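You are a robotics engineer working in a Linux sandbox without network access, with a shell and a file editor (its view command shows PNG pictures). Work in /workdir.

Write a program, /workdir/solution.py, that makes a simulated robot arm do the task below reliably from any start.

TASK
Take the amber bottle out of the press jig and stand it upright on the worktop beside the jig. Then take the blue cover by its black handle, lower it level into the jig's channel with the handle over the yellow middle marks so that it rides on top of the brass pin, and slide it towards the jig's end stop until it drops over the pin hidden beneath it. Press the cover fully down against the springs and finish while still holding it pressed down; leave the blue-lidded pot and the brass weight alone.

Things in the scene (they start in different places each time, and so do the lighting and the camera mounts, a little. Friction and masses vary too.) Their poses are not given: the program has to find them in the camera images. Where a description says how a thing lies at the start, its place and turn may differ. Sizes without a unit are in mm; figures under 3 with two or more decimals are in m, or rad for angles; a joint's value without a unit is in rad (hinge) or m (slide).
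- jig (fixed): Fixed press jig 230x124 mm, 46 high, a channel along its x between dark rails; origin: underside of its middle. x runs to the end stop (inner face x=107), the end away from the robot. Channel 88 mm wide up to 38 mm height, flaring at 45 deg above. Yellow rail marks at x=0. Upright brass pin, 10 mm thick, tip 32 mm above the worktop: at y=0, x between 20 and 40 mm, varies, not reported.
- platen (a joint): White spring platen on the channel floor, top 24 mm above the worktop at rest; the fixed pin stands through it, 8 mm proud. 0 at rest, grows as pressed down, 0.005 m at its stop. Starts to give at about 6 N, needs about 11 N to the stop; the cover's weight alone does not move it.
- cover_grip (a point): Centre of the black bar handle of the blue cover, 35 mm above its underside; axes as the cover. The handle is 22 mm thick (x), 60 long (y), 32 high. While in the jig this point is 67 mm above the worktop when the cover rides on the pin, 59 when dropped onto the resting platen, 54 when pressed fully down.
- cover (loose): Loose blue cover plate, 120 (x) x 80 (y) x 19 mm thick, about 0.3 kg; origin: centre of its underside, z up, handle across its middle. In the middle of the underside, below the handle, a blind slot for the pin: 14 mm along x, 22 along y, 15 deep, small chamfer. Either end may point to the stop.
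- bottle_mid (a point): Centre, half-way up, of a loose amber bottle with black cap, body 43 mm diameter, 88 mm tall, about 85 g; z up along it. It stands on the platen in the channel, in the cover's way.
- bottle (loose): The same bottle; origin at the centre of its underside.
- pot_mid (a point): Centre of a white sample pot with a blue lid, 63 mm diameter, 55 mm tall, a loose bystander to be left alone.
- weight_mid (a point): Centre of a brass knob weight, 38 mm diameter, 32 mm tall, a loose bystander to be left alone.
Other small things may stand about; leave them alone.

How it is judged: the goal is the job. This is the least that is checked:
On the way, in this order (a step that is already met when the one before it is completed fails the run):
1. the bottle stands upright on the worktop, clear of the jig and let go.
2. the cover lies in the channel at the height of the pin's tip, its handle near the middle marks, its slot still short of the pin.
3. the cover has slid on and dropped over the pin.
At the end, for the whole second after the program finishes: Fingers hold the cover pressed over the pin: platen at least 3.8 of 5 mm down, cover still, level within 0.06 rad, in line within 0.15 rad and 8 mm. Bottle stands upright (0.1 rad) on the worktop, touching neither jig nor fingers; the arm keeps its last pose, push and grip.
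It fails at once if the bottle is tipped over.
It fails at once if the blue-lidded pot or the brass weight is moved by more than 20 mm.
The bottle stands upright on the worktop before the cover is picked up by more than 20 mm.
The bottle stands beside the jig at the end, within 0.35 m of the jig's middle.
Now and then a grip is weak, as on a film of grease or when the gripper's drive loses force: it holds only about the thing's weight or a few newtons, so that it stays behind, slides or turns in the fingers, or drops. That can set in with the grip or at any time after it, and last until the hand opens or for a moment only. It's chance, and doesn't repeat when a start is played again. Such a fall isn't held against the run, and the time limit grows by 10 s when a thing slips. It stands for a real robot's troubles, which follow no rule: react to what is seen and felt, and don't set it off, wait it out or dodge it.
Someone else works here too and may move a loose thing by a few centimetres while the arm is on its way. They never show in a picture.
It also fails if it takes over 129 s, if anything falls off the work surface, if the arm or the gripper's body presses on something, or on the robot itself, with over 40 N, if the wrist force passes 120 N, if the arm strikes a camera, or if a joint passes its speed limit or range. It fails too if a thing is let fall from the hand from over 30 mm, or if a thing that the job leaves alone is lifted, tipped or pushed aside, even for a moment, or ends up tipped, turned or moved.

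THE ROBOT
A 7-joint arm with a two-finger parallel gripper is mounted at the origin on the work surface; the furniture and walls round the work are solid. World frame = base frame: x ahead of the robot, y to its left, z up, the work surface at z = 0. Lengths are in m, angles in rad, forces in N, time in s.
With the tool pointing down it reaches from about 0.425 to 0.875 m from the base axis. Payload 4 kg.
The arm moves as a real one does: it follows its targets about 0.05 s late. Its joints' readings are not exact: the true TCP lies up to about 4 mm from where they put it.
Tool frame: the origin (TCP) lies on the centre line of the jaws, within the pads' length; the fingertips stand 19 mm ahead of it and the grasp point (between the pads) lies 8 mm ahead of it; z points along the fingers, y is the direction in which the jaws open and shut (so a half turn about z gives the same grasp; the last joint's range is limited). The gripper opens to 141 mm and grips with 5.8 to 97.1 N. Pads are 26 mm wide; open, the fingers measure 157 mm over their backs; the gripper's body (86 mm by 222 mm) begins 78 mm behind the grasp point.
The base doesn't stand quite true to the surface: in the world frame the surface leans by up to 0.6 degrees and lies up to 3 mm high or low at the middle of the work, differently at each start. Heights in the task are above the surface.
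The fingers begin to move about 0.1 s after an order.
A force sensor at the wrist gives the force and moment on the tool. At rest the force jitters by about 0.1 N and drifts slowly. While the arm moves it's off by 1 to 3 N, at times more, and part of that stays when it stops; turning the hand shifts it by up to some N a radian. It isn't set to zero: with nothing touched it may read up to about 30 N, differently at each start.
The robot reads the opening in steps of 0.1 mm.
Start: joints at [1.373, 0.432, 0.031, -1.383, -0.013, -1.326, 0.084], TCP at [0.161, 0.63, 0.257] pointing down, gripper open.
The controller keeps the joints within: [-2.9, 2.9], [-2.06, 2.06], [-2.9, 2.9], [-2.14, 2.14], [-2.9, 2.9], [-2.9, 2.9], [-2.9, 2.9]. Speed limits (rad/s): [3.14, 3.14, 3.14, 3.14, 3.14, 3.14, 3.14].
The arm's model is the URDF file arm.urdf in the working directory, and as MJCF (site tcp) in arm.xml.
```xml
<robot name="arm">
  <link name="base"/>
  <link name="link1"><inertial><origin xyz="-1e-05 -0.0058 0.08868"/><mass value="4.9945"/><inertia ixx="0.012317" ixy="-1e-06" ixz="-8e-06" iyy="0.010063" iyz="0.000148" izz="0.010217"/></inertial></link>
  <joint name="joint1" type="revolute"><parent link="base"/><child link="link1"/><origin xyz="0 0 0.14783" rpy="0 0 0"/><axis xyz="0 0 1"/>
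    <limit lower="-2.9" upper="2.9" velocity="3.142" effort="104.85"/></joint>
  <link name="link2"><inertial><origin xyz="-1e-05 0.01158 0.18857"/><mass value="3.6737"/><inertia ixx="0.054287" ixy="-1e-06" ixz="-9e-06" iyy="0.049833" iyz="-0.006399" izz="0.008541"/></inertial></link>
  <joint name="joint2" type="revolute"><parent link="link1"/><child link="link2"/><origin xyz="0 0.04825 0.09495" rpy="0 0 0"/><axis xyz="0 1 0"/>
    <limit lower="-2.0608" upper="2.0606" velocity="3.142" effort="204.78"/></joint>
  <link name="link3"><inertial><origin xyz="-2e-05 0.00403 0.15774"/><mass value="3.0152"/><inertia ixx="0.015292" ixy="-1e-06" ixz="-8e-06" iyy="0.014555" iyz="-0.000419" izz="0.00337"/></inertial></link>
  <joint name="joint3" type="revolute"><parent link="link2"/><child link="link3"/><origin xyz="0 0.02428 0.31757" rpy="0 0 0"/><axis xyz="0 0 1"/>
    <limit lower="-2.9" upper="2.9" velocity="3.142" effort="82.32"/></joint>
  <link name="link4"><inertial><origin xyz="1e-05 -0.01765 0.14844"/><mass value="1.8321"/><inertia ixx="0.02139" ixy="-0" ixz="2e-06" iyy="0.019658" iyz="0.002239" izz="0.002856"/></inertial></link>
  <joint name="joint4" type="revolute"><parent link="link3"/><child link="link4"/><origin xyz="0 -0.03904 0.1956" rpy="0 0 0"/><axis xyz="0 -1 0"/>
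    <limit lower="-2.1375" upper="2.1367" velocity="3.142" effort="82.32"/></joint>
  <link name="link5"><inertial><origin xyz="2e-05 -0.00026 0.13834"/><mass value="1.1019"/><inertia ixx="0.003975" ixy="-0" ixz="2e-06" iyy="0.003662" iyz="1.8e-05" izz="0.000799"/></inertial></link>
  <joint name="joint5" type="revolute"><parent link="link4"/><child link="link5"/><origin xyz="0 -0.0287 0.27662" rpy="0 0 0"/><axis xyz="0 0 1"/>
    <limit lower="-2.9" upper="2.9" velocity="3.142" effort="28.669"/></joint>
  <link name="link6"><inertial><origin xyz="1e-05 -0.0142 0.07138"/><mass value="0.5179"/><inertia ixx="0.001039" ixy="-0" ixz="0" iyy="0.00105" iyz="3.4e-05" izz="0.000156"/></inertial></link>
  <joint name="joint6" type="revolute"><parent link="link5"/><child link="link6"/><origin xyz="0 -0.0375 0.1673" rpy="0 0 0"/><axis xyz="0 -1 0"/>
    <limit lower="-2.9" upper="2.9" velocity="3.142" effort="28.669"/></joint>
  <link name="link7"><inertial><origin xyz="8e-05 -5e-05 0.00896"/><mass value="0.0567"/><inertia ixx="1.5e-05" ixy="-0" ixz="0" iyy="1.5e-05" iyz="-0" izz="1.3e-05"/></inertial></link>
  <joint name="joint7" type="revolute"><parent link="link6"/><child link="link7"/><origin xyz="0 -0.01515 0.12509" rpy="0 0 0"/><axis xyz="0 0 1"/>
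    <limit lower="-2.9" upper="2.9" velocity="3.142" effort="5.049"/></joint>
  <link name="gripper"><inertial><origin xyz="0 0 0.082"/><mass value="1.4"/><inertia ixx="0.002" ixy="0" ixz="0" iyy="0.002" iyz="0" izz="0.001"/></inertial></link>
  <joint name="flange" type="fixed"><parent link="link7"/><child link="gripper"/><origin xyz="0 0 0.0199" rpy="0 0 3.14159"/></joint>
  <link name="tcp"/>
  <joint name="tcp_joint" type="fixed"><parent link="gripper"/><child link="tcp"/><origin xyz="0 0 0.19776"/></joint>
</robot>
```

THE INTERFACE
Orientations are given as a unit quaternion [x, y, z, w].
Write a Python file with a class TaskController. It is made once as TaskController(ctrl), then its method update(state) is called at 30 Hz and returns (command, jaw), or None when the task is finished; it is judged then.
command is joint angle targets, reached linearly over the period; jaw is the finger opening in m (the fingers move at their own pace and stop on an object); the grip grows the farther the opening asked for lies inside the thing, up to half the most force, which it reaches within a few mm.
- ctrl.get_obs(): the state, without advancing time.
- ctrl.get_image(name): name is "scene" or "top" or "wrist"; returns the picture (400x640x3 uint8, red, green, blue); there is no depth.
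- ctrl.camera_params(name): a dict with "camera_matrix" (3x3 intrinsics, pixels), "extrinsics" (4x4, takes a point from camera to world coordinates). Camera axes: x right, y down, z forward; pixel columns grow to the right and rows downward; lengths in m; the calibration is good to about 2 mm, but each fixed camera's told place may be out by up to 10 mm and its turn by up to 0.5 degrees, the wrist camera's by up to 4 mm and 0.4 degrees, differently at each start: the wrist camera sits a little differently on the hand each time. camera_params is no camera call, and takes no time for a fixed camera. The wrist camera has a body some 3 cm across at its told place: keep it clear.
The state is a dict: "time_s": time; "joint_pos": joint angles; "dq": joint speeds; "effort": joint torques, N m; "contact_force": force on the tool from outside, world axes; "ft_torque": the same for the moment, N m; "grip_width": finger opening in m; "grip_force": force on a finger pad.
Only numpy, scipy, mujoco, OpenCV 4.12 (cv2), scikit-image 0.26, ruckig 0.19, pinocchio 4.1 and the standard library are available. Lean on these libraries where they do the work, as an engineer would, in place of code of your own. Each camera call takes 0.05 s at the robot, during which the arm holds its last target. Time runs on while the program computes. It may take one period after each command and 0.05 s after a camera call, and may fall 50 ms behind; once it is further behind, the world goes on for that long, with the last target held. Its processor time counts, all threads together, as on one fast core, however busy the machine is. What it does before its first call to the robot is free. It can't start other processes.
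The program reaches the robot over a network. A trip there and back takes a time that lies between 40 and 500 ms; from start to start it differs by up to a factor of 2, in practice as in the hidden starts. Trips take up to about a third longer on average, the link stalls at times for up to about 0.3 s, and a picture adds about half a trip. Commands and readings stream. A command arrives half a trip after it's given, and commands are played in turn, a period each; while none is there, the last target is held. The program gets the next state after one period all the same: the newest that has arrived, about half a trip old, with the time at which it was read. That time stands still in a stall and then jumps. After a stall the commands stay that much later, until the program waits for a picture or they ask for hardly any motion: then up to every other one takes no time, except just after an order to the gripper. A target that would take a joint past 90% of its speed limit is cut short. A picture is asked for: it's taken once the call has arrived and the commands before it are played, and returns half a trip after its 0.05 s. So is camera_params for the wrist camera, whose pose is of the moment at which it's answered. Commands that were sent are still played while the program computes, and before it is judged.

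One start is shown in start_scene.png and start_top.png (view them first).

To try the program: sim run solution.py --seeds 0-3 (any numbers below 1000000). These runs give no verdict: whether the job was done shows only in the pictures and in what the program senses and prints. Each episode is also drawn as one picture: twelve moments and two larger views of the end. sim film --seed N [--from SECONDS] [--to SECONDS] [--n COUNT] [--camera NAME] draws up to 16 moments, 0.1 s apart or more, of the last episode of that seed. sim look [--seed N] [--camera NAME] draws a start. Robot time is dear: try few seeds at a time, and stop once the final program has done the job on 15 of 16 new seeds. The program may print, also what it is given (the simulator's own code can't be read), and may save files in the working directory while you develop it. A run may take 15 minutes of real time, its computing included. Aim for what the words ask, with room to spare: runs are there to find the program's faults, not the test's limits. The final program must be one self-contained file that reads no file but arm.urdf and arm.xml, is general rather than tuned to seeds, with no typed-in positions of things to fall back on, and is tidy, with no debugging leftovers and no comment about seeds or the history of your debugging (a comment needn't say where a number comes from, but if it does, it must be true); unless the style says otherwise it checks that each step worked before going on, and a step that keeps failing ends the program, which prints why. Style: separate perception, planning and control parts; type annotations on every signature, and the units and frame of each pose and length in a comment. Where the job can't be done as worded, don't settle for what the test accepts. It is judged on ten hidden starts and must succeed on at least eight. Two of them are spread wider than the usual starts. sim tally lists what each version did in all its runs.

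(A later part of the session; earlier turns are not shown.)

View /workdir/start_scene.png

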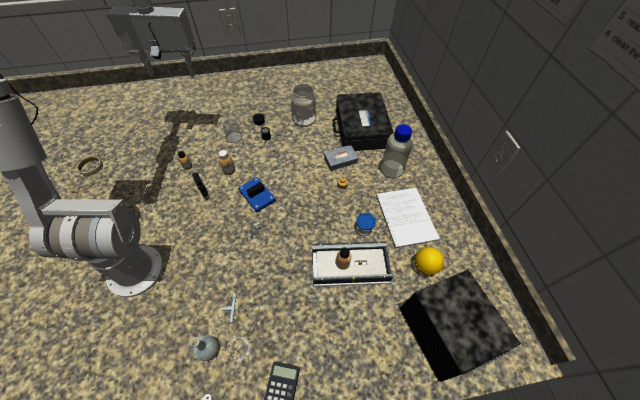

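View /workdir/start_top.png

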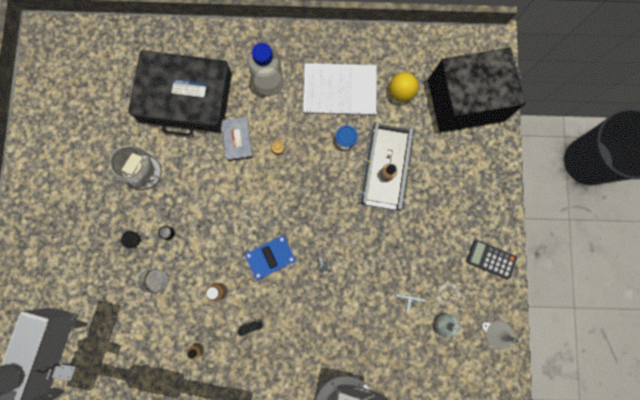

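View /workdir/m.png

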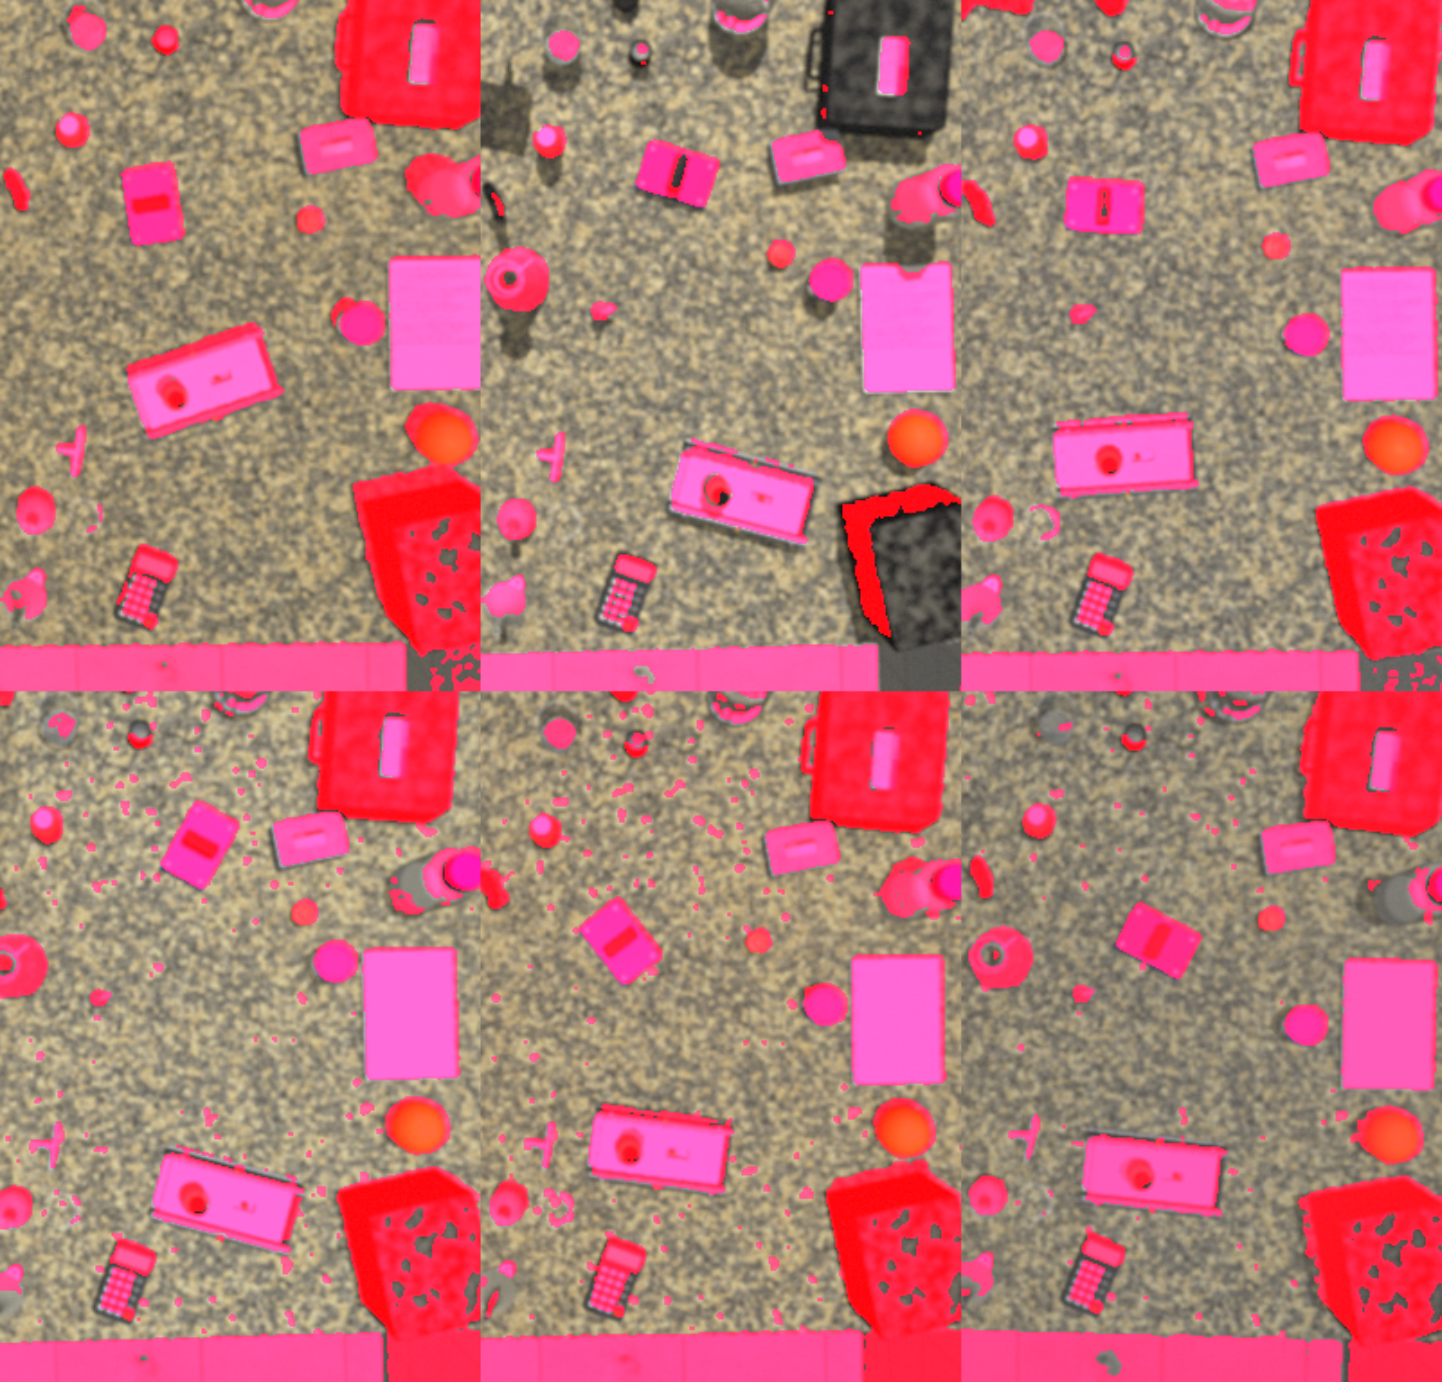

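```bash
cd /workdir; python3 - <<'E'
s=open('dev/s1_perception.py').read()
s=s.replace("usual = distance < 2.8","usual = distance < 3.0")
s=s.replace("    return cv2.morphologyEx((distance > 5.5).astype(np.uint8), cv2.MORPH_OPEN, np.ones((2, 2))) > 0\n","    return remove_small_objects(distance > 5.5, max_size=16)\n")
s=s.replace("import peak_local_max\n","import peak_local_max\nfrom skimage.morphology import remove_small_objects\n")
open('solution.py','w').write(s)
E
cat >> solution.py <<'E'


# ======================================================================================
# Planning
# ======================================================================================

PERIOD = 1 / 30
JOINT_LIMITS = np.array([2.9, 2.06, 2.9, 2.1367, 2.9, 2.9, 2.9]) - 0.03  # rad
JOINT_SPEED = 1.9  # rad/s
REACH = (0.455, 0.80)  # m from the base axis, comfortable at worktop height

FINGERTIP = 0.019  # m ahead of the TCP
GRASP_POINT = 0.008  # m ahead of the TCP


class Kinematics:
    """Forward and inverse kinematics of the arm."""

    def __init__(self) -> None:
        self.model = mujoco.MjModel.from_xml_path("arm.xml")
        self.data = mujoco.MjData(self.model)
        self.site = self.model.site("tcp").id

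    def forward(self, joints: Array) -> Frame:
        """Tool frame in the world for joint angles, rad."""
        self.data.qpos[:] = joints
        mujoco.mj_kinematics(self.model, self.data)
        pose = np.eye(4)
        pose[:3, :3] = self.data.site_xmat[self.site].reshape(3, 3)
        pose[:3, 3] = self.data.site_xpos[self.site]
        return pose

    def inverse(self, hand: Hand, start: Array) -> Array:
        """Joint angles near start, rad; the elbow swings out only when nearly folded."""
        goal, joints, jacobian = tool_frame(hand), start.copy(), np.zeros((6, 7))
        for _ in range(40):
            pose = self.forward(joints)
            turn = Rotation.from_matrix(goal[:3, :3] @ pose[:3, :3].T).as_rotvec()
            error = np.r_[goal[:3, 3] - pose[:3, 3], turn]
            if np.abs(error).max() < 2e-6:
                return joints
            mujoco.mj_comPos(self.model, self.data)
            mujoco.mj_jacSite(self.model, self.data, jacobian[:3], jacobian[3:], self.site)
            ease = np.clip((JOINT_LIMITS - np.abs(joints)) / 0.1, 0.001, 1) ** 2
            ease[2] *= 0.01
            step = np.linalg.solve(jacobian * ease @ jacobian.T + 1e-12 * np.eye(6), error)
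            step = ease * (jacobian.T @ step)
            joints = np.clip(joints + np.clip(step, -0.1, 0.1), -JOINT_LIMITS, JOINT_LIMITS)
        raise StepFailed(f"the arm cannot reach {np.round(hand[:3], 3)}")


def plan_path(kinematics: Kinematics, joints: Array, start: Hand, goal: Hand, speed: float,
              round_base: bool) -> list[tuple[Hand, Array]]:
    """Minimum-jerk path, a Hand and its joints per period; speed is the peak, m/s."""
    distance = np.linalg.norm(goal[:3] - start[:3])
    turn = abs(goal[3] - start[3])
    duration = max(1.875 * distance / speed, 2.8 * np.sqrt(distance), turn, np.sqrt(turn), 0.2)
    first, last = complex(*start[:2]), complex(*goal[:2])
    while True:
        path, angles = [], joints
        for time in np.linspace(0, 1, int(duration / PERIOD) + 1)[1:]:
            share = time ** 3 * (10 - 15 * time + 6 * time ** 2)
            hand = start + share * (goal - start)
            if round_base:
                on_arc = first * (last / first) ** share
                hand[:2] = on_arc.real, on_arc.imag
            angles = kinematics.inverse(hand, angles)
            path.append((hand, angles))
        fastest = np.abs(np.diff([q for _, q in path], axis=0)).max() / PERIOD
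        if fastest < JOINT_SPEED:
            return path
        duration *= 1.05 * fastest / JOINT_SPEED
        if duration > 10:
            raise StepFailed(f"there is no smooth way to {np.round(goal[:3], 3)}")


def hand_over(pose: Frame, height: float, yaw_now: float) -> Hand:
    """Hand at a height (m) over a frame with the jaws along its x, turning the least."""
    bearing = np.arctan2(pose[1, 3], pose[0, 3])
    least = wrap(heading(pose) + np.pi / 2 - bearing, np.pi)
    yaws = [bearing + twist for twist in (least - np.pi, least, least + np.pi) if abs(twist) < 2.3]
    return np.r_[pose[:3, 3] + [0, 0, height], min(yaws, key=lambda yaw: abs(yaw - yaw_now))]


def at_height(hand: Hand, z: float) -> Hand:
    """The same Hand at world height z, m."""
    return np.array([hand[0], hand[1], z, hand[3]])


def choose_stand(jig: Frame, cover: Frame, clutter: Array) -> Array:
    """Place for the bottle (m, world): beside the jig, in the clear, off the cover's way."""
    cells = grid(MAP_X, MAP_Y, jig[2, 3])[clutter]
    cells = cells[(np.abs(local(jig, cells)[:, :2]) > JIG_HALF + 0.025).any(axis=1)]
    places = grid(np.arange(-0.10, 0.11, 0.02), [-0.15, -0.125, 0.125, 0.15, 0.18], 0.0)
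    way = jig[:2, 3] - cover[:2, 3]

    def cost(place: Array) -> float:
        gaps = np.linalg.norm(cells - place, axis=1)
        crowding = np.exp(-(gaps / 0.05) ** 2).sum()
        offset = place[:2] - cover[:2, 3]
        off_way = np.linalg.norm(offset - np.clip(offset @ way / (way @ way), 0, 1) * way)
        carry = np.linalg.norm(place - jig[:3, 3])
        return crowding + 60 * max(0.0, 0.14 - off_way) + 10 * carry

    reachable = [place for place in transform(jig, places).reshape(-1, 3)
                 if REACH[0] < np.linalg.norm(place[:2]) < REACH[1]]
    if not reachable:
        raise StepFailed("no place beside the jig is within reach")
    return min(reachable, key=cost)


# ======================================================================================
# Control
# ======================================================================================

JAW_OPEN = 0.141  # m
SQUEEZE = 0.008  # m by which the opening asked for lies inside a gripped thing


class Arm:
    """The robot behind its slow link: motions as generators, and what it senses."""

    def __init__(self, ctrl: Any) -> None:
        self.kinematics = Kinematics()
        self.ctrl = ctrl
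        self.forces: deque[Array] = deque(maxlen=8)  # N, world axes
        self.places: deque[Array] = deque(maxlen=6)  # TCP, m, world
        self.force_zero = np.zeros(3)
        self.state: dict[str, Any] = {"time_s": -1.0}
        self.sense(ctrl.get_obs())
        asked = self.time
        wrist = ctrl.camera_params("wrist")
        self.sense(ctrl.get_obs())
        self.delay = min(self.time - asked, 0.7) + 0.15  # s from an order to news of it
        self.intrinsics = np.array(wrist["camera_matrix"])
        self.camera = np.linalg.inv(self.tool) @ wrist["extrinsics"]  # in the tool frame
        self.joints = np.array(self.state["joint_pos"])  # commanded
        self.hand = np.r_[self.tool[:3, 3], heading(self.tool)]  # commanded
        self.jaw = JAW_OPEN

    def sense(self, state: dict[str, Any]) -> None:
        """Take in the newest reading."""
        if state["time_s"] > self.time:
            self.state = state
            self.tool = self.kinematics.forward(np.array(state["joint_pos"]))  # measured, world
            self.forces.append(np.array(state["contact_force"]))
            self.places.append(self.tool[:3, 3])

    @property
    def time(self) -> float:
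        return self.state["time_s"]

    @property
    def force(self) -> Array:
        """Force on the tool since the last tare, N, world axes."""
        return np.mean(list(self.forces)[-3:], axis=0) - self.force_zero

    def tare(self) -> None:
        self.force_zero = np.mean(self.forces, axis=0)

    def holds(self, width: float) -> bool:
        """Whether the fingers rest on something of that width, m."""
        return abs(self.state["grip_width"] - width) < 0.003

    def fixed_view(self, name: str) -> View:
        camera = self.ctrl.camera_params(name)
        return View(self.ctrl.get_image(name), np.array(camera["camera_matrix"]),
                    np.array(camera["extrinsics"]))

    def look(self) -> Generator[None, None, View]:
        """A wrist picture taken with the arm at rest."""
        for _ in range(3):
            yield from self.settle(0.005)
            before = self.tool[:3, 3]
            image = self.ctrl.get_image("wrist")
            self.sense(self.ctrl.get_obs())
            if np.linalg.norm(self.tool[:3, 3] - before) < 0.001:
                break
        return View(image[:WRIST_CLEAR_ROWS], self.intrinsics, self.tool @ self.camera)

    def wait(self, seconds: float) -> Steps:
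        for _ in range(round(seconds / PERIOD)):
            yield

    def settle(self, tolerance: float = 0.0008) -> Steps:
        """Give the arm time to come to rest within a tolerance (m) of its target."""
        for _ in range(round((self.delay + 1.5) / PERIOD)):
            if (np.linalg.norm(self.tool[:3, 3] - self.hand[:3]) < tolerance
                    and abs(wrap(heading(self.tool) - self.hand[3])) < 0.01
                    and np.ptp(self.places, axis=0).max() < 0.0003):
                return
            yield

    def aim(self, hand: Hand) -> None:
        """Make a nearby Hand the target."""
        self.joints, self.hand = self.kinematics.inverse(hand, self.joints), hand

    def move(self, goal: Hand, speed: float = 0.25, round_base: bool = False,
             watch: Optional[Callable[[], None]] = None) -> Steps:
        """Move to a Hand at a peak speed, m/s; watch may raise to break off."""
        path = plan_path(self.kinematics, self.joints, self.hand, goal, speed, round_base)
        for self.hand, self.joints in path:
            yield
            if watch:
                watch()

    def feel_down(self, lowest: float, speed: float, force: float,
                  watch: Optional[Callable[[], None]] = None) -> Generator[None, None, bool]:
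        """Sink at a speed (m/s) until a force (N) is met or the TCP is at z = lowest (m)."""
        patience = round(self.delay / PERIOD)
        while patience:
            if self.force[2] > force:
                self.aim(at_height(self.hand, self.tool[2, 3]))
                return True
            if watch:
                watch()
            self.aim(at_height(self.hand, max(lowest, self.hand[2] - speed * PERIOD)))
            patience -= self.hand[2] <= lowest
            yield
        return False

    def set_jaw(self, opening: float) -> Steps:
        """Ask for an opening, m, and wait until the fingers have stopped."""
        self.jaw = opening
        yield from self.wait(self.delay + 0.15)
        width, since = np.inf, self.time
        for _ in range(round(2.5 / PERIOD)):
            if abs(self.state["grip_width"] - width) > 0.0003:
                width, since = self.state["grip_width"], self.time
            if abs(width - opening) < 0.002 or self.time - since > 0.3:
                return
            yield


# ======================================================================================
# The job
# ======================================================================================

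SURVEY_HEIGHT = 0.155  # m, TCP over the worktop: the fingers clear the bottle in the jig
CARRY_HEIGHT = 0.145  # m, TCP over the worktop: the cover clears the bottle on the worktop
BOTTLE_GRIP = 0.044 - GRASP_POINT  # m, TCP over the bottle's underside
COVER_GRIP = COVER_THICKNESS + FINGERTIP + 0.002  # m, TCP over the cover's underside


class Job:
    def __init__(self, arm: Arm) -> None:
        self.arm = arm

    def run(self) -> Steps:
        arm = self.arm
        top = arm.fixed_view("top")
        clutter = map_clutter(top, arm.fixed_view("scene"))
        rough, cover = spot_jig(top), spot_cover(top, 0.0)
        seen = []
        yield from arm.move(np.r_[rough[:2, 3], 0.22, heading(rough) + np.pi / 2], 0.6, True)
        for side in (1, -1):
            yield from arm.move(np.r_[rough[:2, 3], SURVEY_HEIGHT, heading(rough) + side * np.pi / 2])
            view = yield from arm.look()
            seen.append(measure_jig(view, rough))
            pin = measure_pin(view, seen[-1])
            print(arm.time, seen[-1][:3, 3], heading(seen[-1]), pin)
        shift = (seen[0][:3, 3] - seen[1][:3, 3]) / 2 * [1, 1, 0]
        arm.camera[:3, 3] += arm.tool[:3, :3].T @ shift
        view.pose[:3, 3] += shift
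        jig = frame(*(seen[0][:3, 3] + seen[1][:3, 3]) / 2, np.mean([heading(s) for s in seen]))
        z = jig[2, 3]
        bottle = find_bottle(view, transform(jig, grid(np.arange(-.1, .1, .002), np.arange(-.024, .025, .002), PLATEN_TOP)).reshape(-1, 3))
        stand = choose_stand(jig, cover, clutter)
        print('bottle', local(jig, bottle[:3, 3]), 'stand', local(jig, stand), arm.delay)
        grasp = np.r_[bottle[:3, 3] + [0, 0, BOTTLE_GRIP], arm.hand[3]]
        yield from arm.move(at_height(grasp, z + 0.145))
        yield from arm.move(grasp)
        view = yield from arm.look()
        yield from arm.set_jaw(0.043 - SQUEEZE)
        view = yield from arm.look()
        print('grip', arm.time, arm.state)
        yield from arm.move(at_height(grasp, grasp[2] + 0.036))
        yield from arm.move(np.r_[stand[:2], arm.hand[2:]])
        yield from arm.move(at_height(arm.hand, z + BOTTLE_GRIP + 0.01))
        view = yield from arm.look()
        arm.tare()
        print('feel', arm.time)
        print((yield from arm.feel_down(z + BOTTLE_GRIP - 0.008, 0.005, 4)), arm.time, arm.hand[2] - z - BOTTLE_GRIP)
        yield from arm.set_jaw(0.08)
        yield from arm.move(at_height(arm.hand, z + CARRY_HEIGHT))
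        view = yield from arm.look()
        yield from arm.move(hand_over(cover, CARRY_HEIGHT, arm.hand[3]), 0.5, True)
        view = yield from arm.look()
        cover = measure_cover(view, spot_cover(view, z), (.02, .02, .01, 0, 0, .2))
        print('cover', arm.time, cover[:3, 3], heading(cover))
        arm.jaw = 0.07
        yield from arm.move(hand_over(cover, 0.085, arm.hand[3]))
        yield from arm.move(hand_over(cover, COVER_GRIP + 0.006, arm.hand[3]))
        view = yield from arm.look()
        cover = measure_cover(view, cover, (.02, .02, .01, 0, 0, .2))
        print('cover', arm.time, cover[:3, 3], heading(cover))
        arm.tare()
        print((yield from arm.feel_down(cover[2, 3] + COVER_GRIP - 0.01, 0.004, 4)), arm.time, arm.hand[2] - 0.038)
        yield from arm.move(at_height(arm.hand, arm.hand[2] + 0.002))
        yield from arm.set_jaw(0.022 - SQUEEZE)
        for goal in (arm.hand, at_height(arm.hand, z + CARRY_HEIGHT), hand_over(jig, CARRY_HEIGHT, arm.hand[3]), hand_over(jig, COVER_GRIP + 0.055, arm.hand[3])):
            yield from arm.move(goal, 0.3, True)
            view = yield from arm.look()
            held = measure_cover(view, arm.tool @ tool_frame(np.array([0, 0, COVER_GRIP, np.pi / 2])), (.01, .01, .01, .1, .02, .05))
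            print('held', arm.time, arm.state['grip_width'], arm.state['grip_force'], None if held is None else (local(arm.tool, held[:3, 3]), held[2, :2]))
        arm.tare()
        yield from arm.feel_down(z + COVER_GRIP + 0.037, 0.01, 4)
        print((yield from arm.feel_down(z + COVER_GRIP + 0.02, 0.003, 4)), arm.time, arm.hand[2] - COVER_GRIP - PIN_TOP)
        yield from arm.wait(1.5)
        print('slide', arm.time)
        for _ in range(int(pin / 0.008 / PERIOD)):
            arm.aim(arm.hand + np.r_[jig[:3, 0], 0] * 0.008 * PERIOD)
            yield
        yield from arm.wait(1.5)
        print('down', arm.time)
        print((yield from arm.feel_down(z + COVER_GRIP + 0.005, 0.004, 16)), arm.time, arm.hand[2] - COVER_GRIP - PIN_TOP)
        yield from arm.wait(4)
        self.jig = Jig(jig, pin)


class TaskController:
    """Entry point: advances the job by one control period per call."""

    def __init__(self, ctrl: Any) -> None:
        cv2.setNumThreads(1)
        self.arm = Arm(ctrl)
        self.job = Job(self.arm)
        self.steps = self.job.run()

    def update(self, state: dict[str, Any]) -> Optional[tuple[Array, float]]:
        """Joint targets (rad) and finger opening (m), or None when the job is over."""
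        self.arm.sense(state)
        try:
            next(self.steps)
        except StopIteration:
            return None
        except StepFailed as failure:
            print(f"Giving up: {failure}.")
            return None
        return self.arm.joints, self.arm.jaw
E
cat > dev/wrap.py <<'E'

import pickle as _p, traceback as _tb
np.set_printoptions(precision=4,suppress=True,linewidth=200)
class _C:
    def __init__(s,c): s.c=c; s.pics=[]; s.par={}
    def get_obs(s): return s.c.get_obs()
    def camera_params(s,n): s.par[n]=s.c.camera_params(n); return s.par[n]
    def get_image(s,n):
        im=s.c.get_image(n); s.pics.append((n,im,s.c.get_obs())); return im
_T=TaskController
class TaskController(_T):
    def __init__(s,c): s.c=_C(c); s.log=[]; _T.__init__(s,s.c)
    def save(s):
        j=getattr(s.job,'jig',None)
        _p.dump(dict(log=s.log,pics=s.c.pics,par=s.c.par,cam=s.arm.camera,jig=getattr(j,'pose',j)),open('data/run_SEED.pkl','wb'))
    def update(s,st):
        try: r=_T.update(s,st)
        except Exception: print(_tb.format_exc()); r=None
        g=s.steps;n=[]
        while g is not None and hasattr(g,'gi_code'): n.append(g.gi_code.co_name); g=g.gi_yieldfrom
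        s.log.append((st,s.arm.hand.copy(),s.arm.tool[:3,3].copy(),s.arm.force_zero.copy(),s.arm.jaw,'/'.join(n[-3:])))
        if r is None: s.save()
        return r
E
cat > dev/run.sh <<'E'
#!/bin/bash
cd /workdir
for s in "$@"; do ( cat solution.py dev/wrap.py | sed "s/run_SEED/run_$s/" > dev/r_$s.py; sim run dev/r_$s.py --seeds $s > data/out_$s.txt 2>&1; rm dev/r_$s.py; cat data/out_$s.txt ) ; done
E
cat > dev/show.py <<'E'
import pickle,sys,numpy as np,cv2
np.set_printoptions(precision=1,suppress=True,linewidth=200,floatmode='fixed',sign=' ')
d=pickle.load(open(f'data/run_{sys.argv[1]}.pkl','rb'))
if len(sys.argv)==2:
    I=[cv2.putText(np.ascontiguousarray(p[1][:320,:,::-1]),'%d %.1f'%(i,p[2]['time_s']),(5,20),0,.7,(0,0,255),2) for i,p in enumerate(d['pics'])]
    while len(I)%3:I.append(I[0]*0)
    cv2.imwrite('m.png',np.vstack([np.hstack(I[i:i+3]) for i in range(0,len(I),3)]))
else:
    J=d['jig'];L=lambda p:(p[:3]-J[:3,3])@J[:3,:3]*1000
    for st,h,t,z,j,n in d['log'][::int(sys.argv[4])]:
        if float(sys.argv[2])<=st['time_s']<=float(sys.argv[3]):print('%.2f'%st['time_s'],L(h),L(t),(st['contact_force']-z)@J[:3,:3],'%.1f %.0f'%(st['grip_width']*1e3,st['grip_force']),n.split('/')[-1])
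E
chmod +x dev/run.sh; dev/run.sh 0; python3 dev/show.py 0
```

View /workdir/m.png

```text
seed 0: ran (70.5 s, 0.34 s of it while the program computed)
  peaks (forces smoothed over 0.04 s; joint_speed as a share of its limit): {'wrist_N': 19.06, 'joint_speed': 0.6}
  printed:
    7.225 [ 0.6347 -0.1777  0.0057] -0.33460492668200986 0.03505864451919054
    11.975 [ 0.6326 -0.1744  0.0069] -0.33338239752383647 0.035019955969185106
    bottle [-0.0169 -0.0002  0.024 ] stand [ 0.   -0.15  0.  ] 0.3417
    grip 17.2417 {'time_s': 17.2417, 'joint_pos': array([-0.2054,  0.5776,  0.0148, -1.6276, -0.0102, -0.9362,  1.768 ]), 'dq': array([-0.0011,  0.0001, -0.0012,  0.0014,  0.0024,  0.0007,  0.0012]), 'effort': array([ -2.009 , -27.7074,  -2.9245,   9.6369,  -1.446 ,   0.2846,   0.1532]), 'contact_force': array([  8.7479,  17.0841, -30.2168]), 'ft_torque': array([ 0.7349, -0.048 ,  0.1748]), 'grip_force': 48.54980189252032, 'grip_width': 0.0414}
    feel 20.95
    True 23.6917 -0.0007238799403047128
    cover 30.5083 [0.4424 0.1543 0.0033] 1.4400954793877627
    cover 32.9417 [0.4424 0.1539 0.0037] 1.440405395018486
    True 34.9417 0.005414620562810925
    held 37.2 0.021942 14.772711396217346 (array([0.    , 0.0004, 0.0412]), array([-0.002 ,  0.0005]))
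    held 39.2917 0.013937999999999999 0.0 None
    held 43.275 0.013937999999999999 0.0 None
    held 45.3167 0.013937999999999999 0.0 None
    False 53.3833 -0.0057113163158561756
    slide 54.875
    down 60.75
    False 64.8083 -0.020711316315856175
seed 0 drawn, picture: /workdir/pics/film_3_0.png
1 run
```

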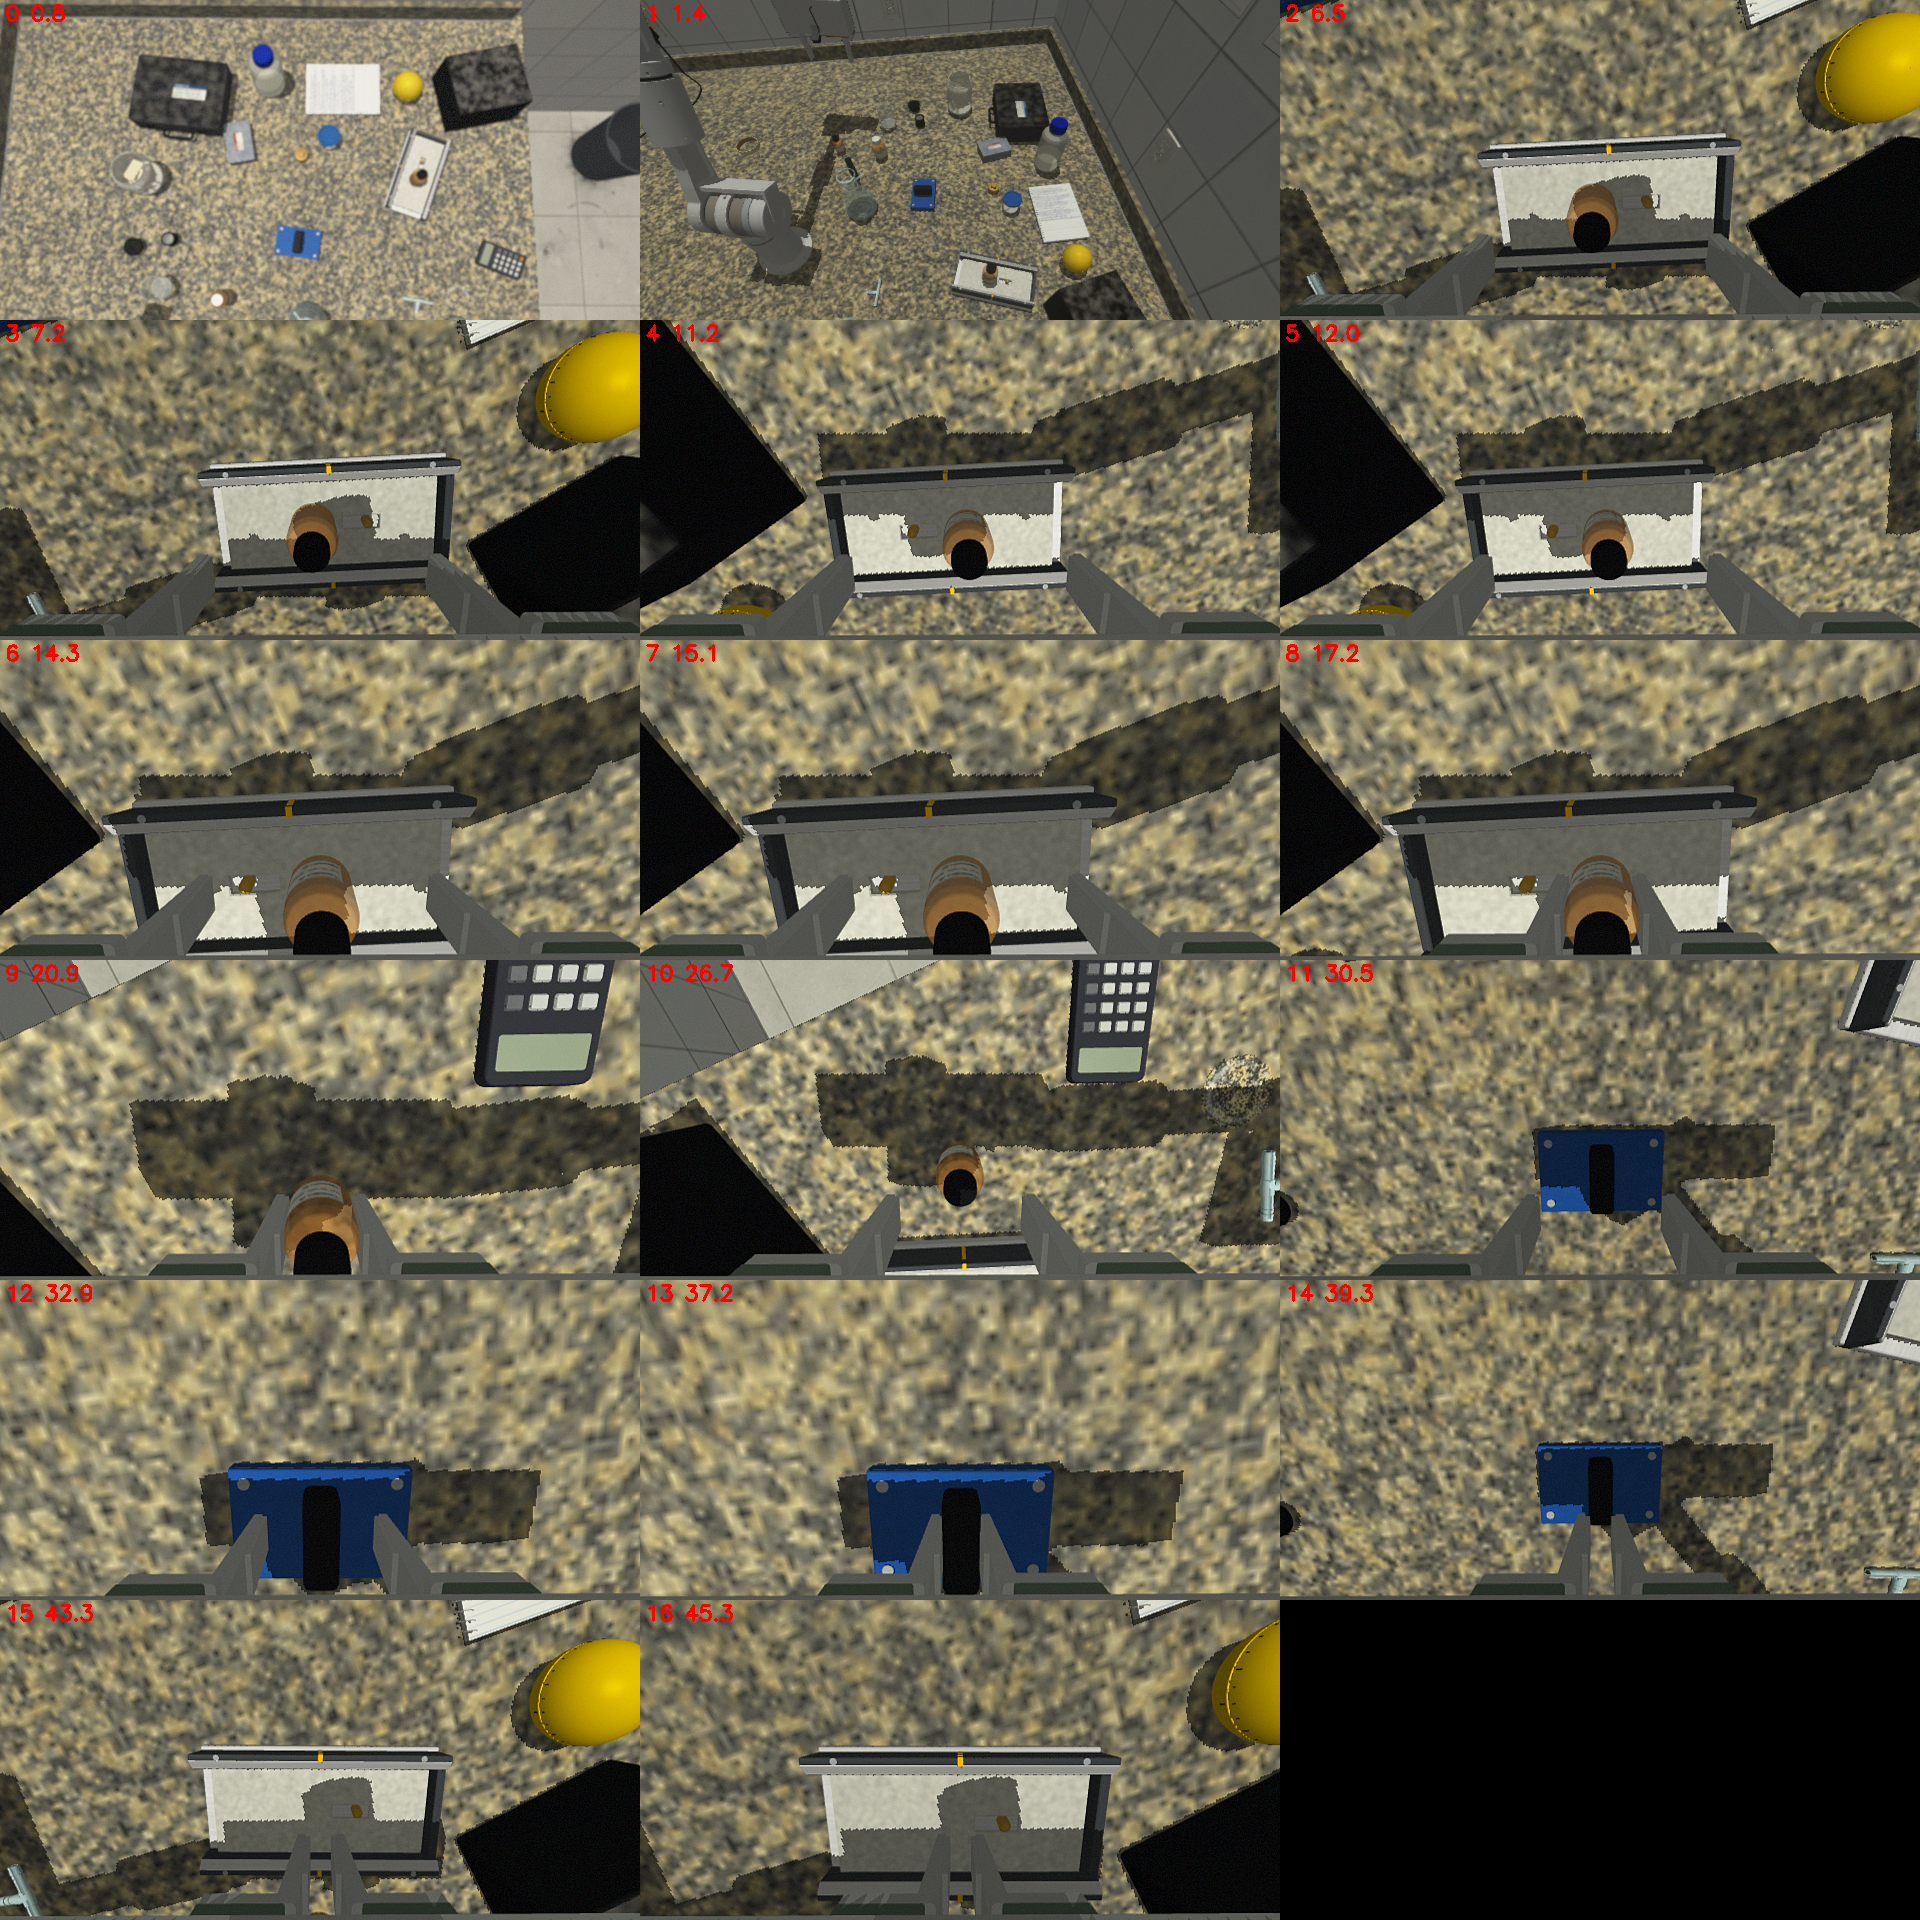

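```bash
cd /workdir; python3 dev/show.py 0 20.9 24.8 3;  python3 dev/show.py 0 33 38.6 2; cp data/run_0.pkl data/run_900.pkl; dev/run.sh 0
```

```text
20.97 [   0.0 -150.0   45.7] [   0.1 -150.1   45.4] [ 0.4  0.0 -0.3] 41.4 49 feel_down
21.09 [   0.0 -150.0   45.2] [  -0.1 -150.1   45.3] [ 0.2  0.1 -0.1] 41.4 49 feel_down
21.18 [   0.0 -150.0   44.7] [  -0.1 -150.1   45.3] [ 0.0  0.2 -0.0] 41.4 49 feel_down
21.28 [   0.0 -150.0   44.2] [  -0.1 -150.1   45.3] [-0.0  0.4 -0.1] 41.4 49 feel_down
21.38 [   0.0 -150.0   43.7] [  -0.2 -150.3   45.4] [-0.1  0.1 -0.1] 41.4 49 feel_down
21.49 [   0.0 -150.0   43.2] [  -0.1 -150.3   45.2] [-0.2  0.2 -0.2] 41.4 49 feel_down
21.57 [   0.0 -150.0   42.7] [  -0.0 -150.3   45.1] [-0.1  0.3 -0.2] 41.4 49 feel_down
21.69 [   0.0 -150.0   42.2] [   0.1 -150.3   45.0] [-0.1  0.2 -0.1] 41.4 49 feel_down
21.79 [   0.0 -150.0   41.7] [   0.2 -150.3   44.9] [-0.0  0.4 -0.1] 41.4 49 feel_down
21.87 [   0.0 -150.0   41.2] [   0.3 -150.3   44.8] [ 0.1  0.3  0.1] 41.4 49 feel_down
21.99 [   0.0 -150.0   40.7] [   0.4 -150.3   44.7] [-0.0  0.1  0.0] 41.4 49 feel_down
22.07 [   0.0 -150.0   40.2] [   0.5 -150.4   44.6] [-0.1  0.1  0.2] 41.4 49 feel_down
22.17 [   0.0 -150.0   39.7] [   0.5 -150.3   43.8] [-0.2  0.3 -0.3] 41.4 49 feel_down
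22.29 [   0.0 -150.0   39.2] [   0.2 -150.3   42.5] [-0.2  0.1 -0.1] 41.4 49 feel_down
22.38 [   0.0 -150.0   38.7] [   0.1 -150.3   41.6] [-0.1  0.3 -0.1] 41.4 49 feel_down
22.49 [   0.0 -150.0   38.2] [  -0.0 -150.3   40.7] [-0.2  0.1 -0.1] 41.4 49 feel_down
22.58 [   0.0 -150.0   37.7] [  -0.0 -150.3   40.1] [-0.1  0.1 -0.0] 41.4 49 feel_down
22.68 [   0.0 -150.0   37.2] [  -0.0 -150.2   39.5] [-0.0 -0.1  0.0] 41.4 49 feel_down
22.78 [   0.0 -150.0   36.7] [  -0.1 -150.3   39.0] [ 0.0 -0.0 -0.3] 41.4 49 feel_down
22.87 [   0.0 -150.0   36.2] [  -0.0 -150.2   38.6] [ 0.2  0.5 -0.1] 41.4 49 feel_down
22.99 [   0.0 -150.0   35.7] [  -0.1 -150.2   38.0] [-0.3  0.1 -0.1] 41.4 49 feel_down
23.09 [   0.0 -150.0   35.2] [  -0.1 -150.2   37.4] [-0.1 -0.1  0.0] 41.4 49 feel_down
23.18 [   0.0 -150.0   34.7] [  -0.1 -150.2   37.0] [-0.3 -0.0 -0.2] 41.4 49 feel_down
23.28 [   0.0 -150.0   34.2] [  -0.1 -150.3   36.5] [-0.2 -0.2  0.0] 41.4 49 feel_down
23.38 [   0.0 -150.0   33.7] [  -0.1 -150.3   36.0] [-0.1 -0.1  0.0] 41.4 49 feel_down
23.48 [   0.0 -150.0   33.2] [  -0.1 -150.3   35.6] [-0.0 -0.1 -0.0] 41.4 49 feel_down
23.58 [   0.0 -150.0   32.7] [  -0.0 -150.3   35.3] [-0.0  0.3  2.3] 41.4 49 feel_down
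23.69 [   0.0 -150.0   35.3] [  -0.1 -150.3   35.3] [-0.2  0.2  5.2] 41.4 49 wait
23.78 [   0.0 -150.0   35.3] [  -0.0 -150.3   35.2] [ 0.0  0.6  8.0] 41.4 49 wait
23.88 [   0.0 -150.0   35.3] [  -0.0 -150.3   35.2] [-0.5  0.9 10.1] 41.4 49 wait
23.99 [   0.0 -150.0   35.3] [  -0.0 -150.3   35.2] [-1.3  1.2 12.8] 41.4 49 wait
24.09 [   0.0 -150.0   35.3] [  -0.0 -150.3   35.2] [-2.0  1.5 15.0] 41.4 49 wait
24.18 [   0.0 -150.0   35.3] [  -0.0 -150.3   35.2] [  0.1   1.1  12.9] 41.7 15 set_jaw
24.28 [   0.0 -150.0   35.3] [  -0.3 -150.5   34.4] [ 0.2  0.1  2.7] 51.2 0 set_jaw
24.38 [   0.0 -150.0   35.3] [  -0.5 -150.2   34.3] [-0.2  0.1  1.6] 64.9 0 set_jaw
24.48 [   0.0 -150.0   35.3] [  -0.4 -150.4   34.1] [-0.4 -0.4  0.9] 77.1 0 set_jaw
24.57 [   0.0 -150.0   36.5] [  -0.1 -150.3   34.0] [-0.0  0.4  0.1] 79.5 0 move
24.68 [   0.0 -150.0   43.7] [  -0.3 -150.3   34.1] [-0.7  0.3  0.5] 79.9 0 move
24.77 [   0.0 -150.0   58.3] [  -0.5 -150.3   34.0] [-0.6 -0.2  0.5] 80.0 0 move
33.01 [-289.0  249.4   42.6] [-289.2  249.2   42.6] [-0.2 -0.1  0.1] 70.0 0 feel_down
33.06 [-289.0  249.4   42.3] [-289.2  249.2   42.6] [-0.3 -0.0  0.1] 70.0 0 feel_down
33.12 [-289.0  249.4   42.0] [-289.2  249.2   42.6] [-0.2  0.1  0.1] 70.0 0 feel_down
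33.22 [-289.0  249.4   41.8] [-289.2  249.2   42.6] [-0.0  0.1  0.2] 70.0 0 feel_down
33.28 [-289.0  249.4   41.5] [-289.2  249.2   42.6] [-0.1  0.0  0.1] 70.0 0 feel_down
33.33 [-289.0  249.4   41.2] [-289.2  249.2   42.6] [-0.1  0.0  0.1] 70.0 0 feel_down
33.41 [-289.0  249.4   41.0] [-289.2  249.2   42.6] [-0.0  0.0  0.1] 70.0 0 feel_down
33.48 [-289.0  249.4   40.7] [-289.2  249.2   42.6] [-0.3 -0.1  0.3] 70.0 0 feel_down
33.55 [-289.0  249.4   40.4] [-288.9  249.5   42.6] [-0.1 -0.0  0.1] 70.0 0 feel_down
33.61 [-289.0  249.4   40.2] [-288.8  249.6   42.6] [ 0.0  0.1  0.1] 70.0 0 feel_down
33.67 [-289.0  249.4   39.9] [-288.6  249.8   42.6] [ 0.0  0.1  0.1] 70.0 0 feel_down
33.75 [-289.0  249.4   39.6] [-288.4  250.0   42.6] [ 0.1 -0.0 -0.2] 70.0 0 feel_down
33.82 [-289.0  249.4   39.4] [-288.3  250.1   42.5] [ 0.4  0.1  0.4] 70.0 0 feel_down
33.88 [-289.0  249.4   39.1] [-288.3  250.2   42.1] [ 0.2 -0.2  0.2] 70.0 0 feel_down
33.94 [-289.0  249.4   38.8] [-288.4  250.0   41.7] [ 0.1 -0.1  0.2] 70.0 0 feel_down
34.02 [-289.0  249.4   38.6] [-288.6  249.8   41.1] [-0.3 -0.2  0.4] 70.0 0 feel_down
34.08 [-289.0  249.4   38.3] [-288.8  249.7   40.6] [-0.0  0.0  0.1] 70.0 0 feel_down
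34.15 [-289.0  249.4   38.0] [-288.9  249.6   40.2] [ 0.1  0.0  0.1] 70.0 0 feel_down
34.21 [-289.0  249.4   37.8] [-288.9  249.6   39.8] [-0.2 -0.0 -0.0] 70.0 0 feel_down
34.28 [-289.0  249.4   37.5] [-289.0  249.5   39.5] [-0.1 -0.0  0.1] 70.0 0 feel_down
34.34 [-289.0  249.4   37.2] [-289.0  249.5   39.2] [ 0.1  0.1 -0.0] 70.0 0 feel_down
34.39 [-289.0  249.4   37.0] [-289.0  249.5   38.9] [-0.1 -0.2 -0.0] 70.0 0 feel_down
34.48 [-289.0  249.4   36.7] [-289.1  249.5   38.6] [ 0.1  0.0  0.1] 70.0 0 feel_down
34.55 [-289.0  249.4   36.4] [-289.0  249.4   38.3] [-0.2 -0.0  0.3] 70.0 0 feel_down
34.60 [-289.0  249.4   36.2] [-289.1  249.4   38.1] [ 0.0 -0.2  0.2] 70.0 0 feel_down
34.67 [-289.0  249.4   35.9] [-289.1  249.5   37.8] [ 0.1  0.1  0.4] 70.0 0 feel_down
34.75 [-289.0  249.4   35.6] [-289.1  249.5   37.5] [ 0.1  0.1  0.4] 70.0 0 feel_down
34.81 [-289.0  249.4   35.4] [-289.1  249.4   37.2] [ 0.1  0.2  0.2] 70.0 0 feel_down
34.88 [-289.0  249.4   35.1] [-289.1  249.5   37.1] [-0.5 -0.0  3.6] 70.0 2 feel_down
34.94 [-289.0  249.4   37.2] [-289.1  249.5   37.1] [-0.5 -0.3  5.8] 70.0 3 move
35.02 [-289.0  249.4   38.1] [-289.1  249.5   37.1] [-0.7 -0.3  8.3] 70.0 4 move
35.08 [-289.0  249.4   39.1] [-289.1  249.4   37.1] [-0.8 -0.3 10.3] 70.0 5 move
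35.15 [-289.0  249.4   39.1] [-289.1  249.4   37.1] [-0.9 -0.4 12.5] 70.0 6 wait
35.22 [-289.0  249.4   39.1] [-289.1  249.4   37.0] [-1.5 -0.6 14.8] 70.0 7 wait
35.27 [-289.0  249.4   39.1] [-289.1  249.4   37.0] [-2.0 -1.0 17.0] 70.0 8 wait
35.35 [-289.0  249.4   39.1] [-289.1  249.5   37.0] [-2.5 -1.4 19.8] 70.0 10 wait
35.41 [-289.0  249.4   39.1] [-289.1  249.5   37.1] [-0.9 -0.2 12.7] 70.0 6 wait
35.48 [-289.0  249.4   39.1] [-289.1  249.5   37.1] [-1.0 -0.3 10.1] 70.0 5 wait
35.54 [-289.0  249.4   39.1] [-289.1  249.4   37.1] [-0.1  0.0  6.8] 70.0 3 wait
35.62 [-289.0  249.4   39.1] [-289.1  249.4   37.1] [-0.1  0.1  7.2] 70.0 4 wait
35.68 [-289.0  249.4   39.1] [-289.2  249.9   37.1] [-0.4  3.3  4.8] 66.9 3 set_jaw
35.73 [-289.0  249.4   39.1] [-289.2  249.6   37.1] [-0.5  1.9  5.3] 62.2 3 set_jaw
35.82 [-289.0  249.4   39.1] [-289.3  249.7   37.0] [-0.4  2.1  3.9] 50.1 2 set_jaw
35.87 [-289.0  249.4   39.1] [-289.4  248.7   37.0] [ 0.3 -1.7  5.2] 43.1 8 set_jaw
35.93 [-289.0  249.4   39.1] [-289.5  246.3   37.1] [-0.6 -0.8  2.1] 33.7 4 set_jaw
36.01 [-289.0  249.4   39.1] [-288.7  244.0   37.2] [ 1.0 -2.3 -0.2] 22.9 0 set_jaw
36.08 [-289.0  249.4   39.1] [-288.8  245.8   37.6] [ 0.1 -0.5 -0.5] 21.9 17 set_jaw
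36.15 [-289.0  249.4   39.1] [-288.9  247.4   37.8] [-0.7 -0.3 -1.4] 21.9 15 set_jaw
36.22 [-289.0  249.4   39.1] [-289.3  248.3   38.1] [-0.1 -0.8 -1.4] 21.9 15 set_jaw
36.28 [-289.0  249.4   39.1] [-289.5  248.8   38.3] [-0.5  0.5 -1.5] 21.9 15 set_jaw
36.33 [-289.0  249.4   39.1] [-289.4  248.6   38.4] [ 0.0  0.0 -1.4] 21.9 15 set_jaw
36.42 [-289.0  249.4   39.1] [-289.4  248.7   38.5] [-0.3 -0.3 -1.5] 21.9 15 move
36.48 [-289.0  249.4   39.1] [-289.4  248.7   38.6] [ 0.0 -0.3 -1.5] 21.9 15 move
36.53 [-289.0  249.4   39.1] [-289.4  248.7   38.6] [ 0.1 -0.4 -1.6] 21.9 15 move
37.23 [-289.0  249.4   39.5] [-289.0  249.1   39.2] [-0.2 -0.3 -1.4] 21.9 15 move
37.32 [-289.0  249.4   41.8] [-289.0  249.1   39.2] [-0.1 -0.4 -1.5] 21.9 15 move
37.37 [-289.0  249.4   47.2] [-289.0  249.1   39.2] [-0.2 -0.3 -1.4] 21.9 15 move
37.44 [-289.0  249.4   55.9] [-289.0  249.1   39.2] [-0.2 -0.4 -1.4] 21.9 15 move
37.52 [-289.0  249.4   67.5] [-289.0  249.1   39.2] [-0.2 -0.4 -1.5] 21.9 15 move
37.58 [-289.0  249.4   81.1] [-289.0  249.1   39.2] [-0.2 -0.4 -1.5] 21.9 15 move
37.64 [-289.0  249.4   95.7] [-289.0  249.1   39.2] [-0.1 -0.4 -1.6] 21.9 15 move
37.71 [-289.0  249.4  110.0] [-288.9  249.1   40.0] [ 0.1 -0.3 -2.2] 21.9 15 move
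37.77 [-289.0  249.4  122.8] [-288.8  249.1   43.1] [-0.5 -0.9 -0.9] 21.9 15 move
37.85 [-289.0  249.4  133.0] [-288.7  249.1   47.8] [-1.0 -0.1 -2.9] 21.9 15 move
37.89 [-289.0  249.4  140.0] [-288.7  248.9   53.1] [-0.2 -0.9 -1.2] 21.9 15 move
37.97 [-289.0  249.4  143.8] [-288.6  248.8   65.6] [ 0.6  0.2 -1.8] 21.7 15 move
38.03 [-289.0  249.4  144.9] [-288.4  249.0   79.3] [-1.7  0.0 -0.3] 16.1 0 move
38.11 [-289.0  249.4  145.0] [-288.1  249.3   96.1] [-0.1 -0.5  1.1] 14.5 0 settle
38.17 [-289.0  249.4  145.0] [-288.2  249.7  110.6] [-1.1 -0.6  1.8] 14.1 0 settle
38.25 [-289.0  249.4  145.0] [-288.0  249.8  125.1] [-0.9 -1.4  1.4] 14.1 0 settle
38.31 [-289.0  249.4  145.0] [-288.0  250.0  134.1] [-0.3  0.7  0.9] 13.9 0 settle
38.38 [-289.0  249.4  145.0] [-288.0  250.0  141.9] [ 0.1 -0.5  1.8] 13.9 0 settle
38.44 [-289.0  249.4  145.0] [-288.2  249.9  144.9] [ 0.5 -0.2  1.2] 13.9 0 settle
38.52 [-289.0  249.4  145.0] [-288.6  249.5  145.6] [-0.1 -0.1  0.2] 13.9 0 settle
38.57 [-289.0  249.4  145.0] [-288.8  249.3  145.6] [-0.3  0.1 -0.1] 13.9 0 settle
seed 0: ran (69.63 s, 0.28 s of it while the program computed)
  peaks (forces smoothed over 0.04 s; joint_speed as a share of its limit): {'wrist_N': 18.76, 'joint_speed': 0.6}
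  printed:
    7.1583 [ 0.6347 -0.1778  0.0056] -0.33474234264128705 0.034992836973585614
    11.65 [ 0.6324 -0.1744  0.007 ] -0.33305025985791037 0.035114202324819745
    bottle [-0.0169 -0.0002  0.024 ] stand [ 0.   -0.15  0.  ] 0.3417
    grip 16.9 {'time_s': 16.9, 'joint_pos': array([-0.2054,  0.5774,  0.0147, -1.6281, -0.0101, -0.9358,  1.7678]), 'dq': array([ 0.0009, -0.0003, -0.0011,  0.0017, -0.0035,  0.0011, -0.0004]), 'effort': array([ -2.0046, -27.703 ,  -2.5387,  10.6288,  -1.4564,  -0.4187,   0.1905]), 'contact_force': array([  8.8159,  17.0486, -30.2521]), 'ft_torque': array([ 0.7327, -0.0549,  0.1765]), 'grip_force': 48.54954463060615, 'grip_width': 0.0414}
    feel 20.95
    True 23.7333 -0.0007707274253090576
    cover 31.125 [0.4424 0.1544 0.0032] 1.440707325977054
    cover 33.5583 [0.4424 0.154  0.0037] 1.440882329121718
    True 35.5167 0.005410945413562691
    held 38.5167 0.021804 48.36864709854126 (array([0.0029, 0.0002, 0.0429]), array([-0.0009,  0.2416]))
    held 40.6583 0.021804 48.368298411369324 (array([0.0028, 0.0001, 0.0431]), array([-0.0015,  0.2404]))
    held 44.725 0.021804 48.36841642856598 (array([ 0.0027, -0.0001,  0.0434]), array([-0.0009,  0.2362]))
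    held 46.675 0.021804 48.36881160736084 (array([ 0.0003, -0.0001,  0.0401]), array([0.    , 0.0025]))
    True 52.275 0.0028584481999161596
    slide 53.7833
    down 59.65
    True 63.9417 -0.010463012933260345
seed 0 drawn, picture: /workdir/pics/film_4_0.png
1 run
```

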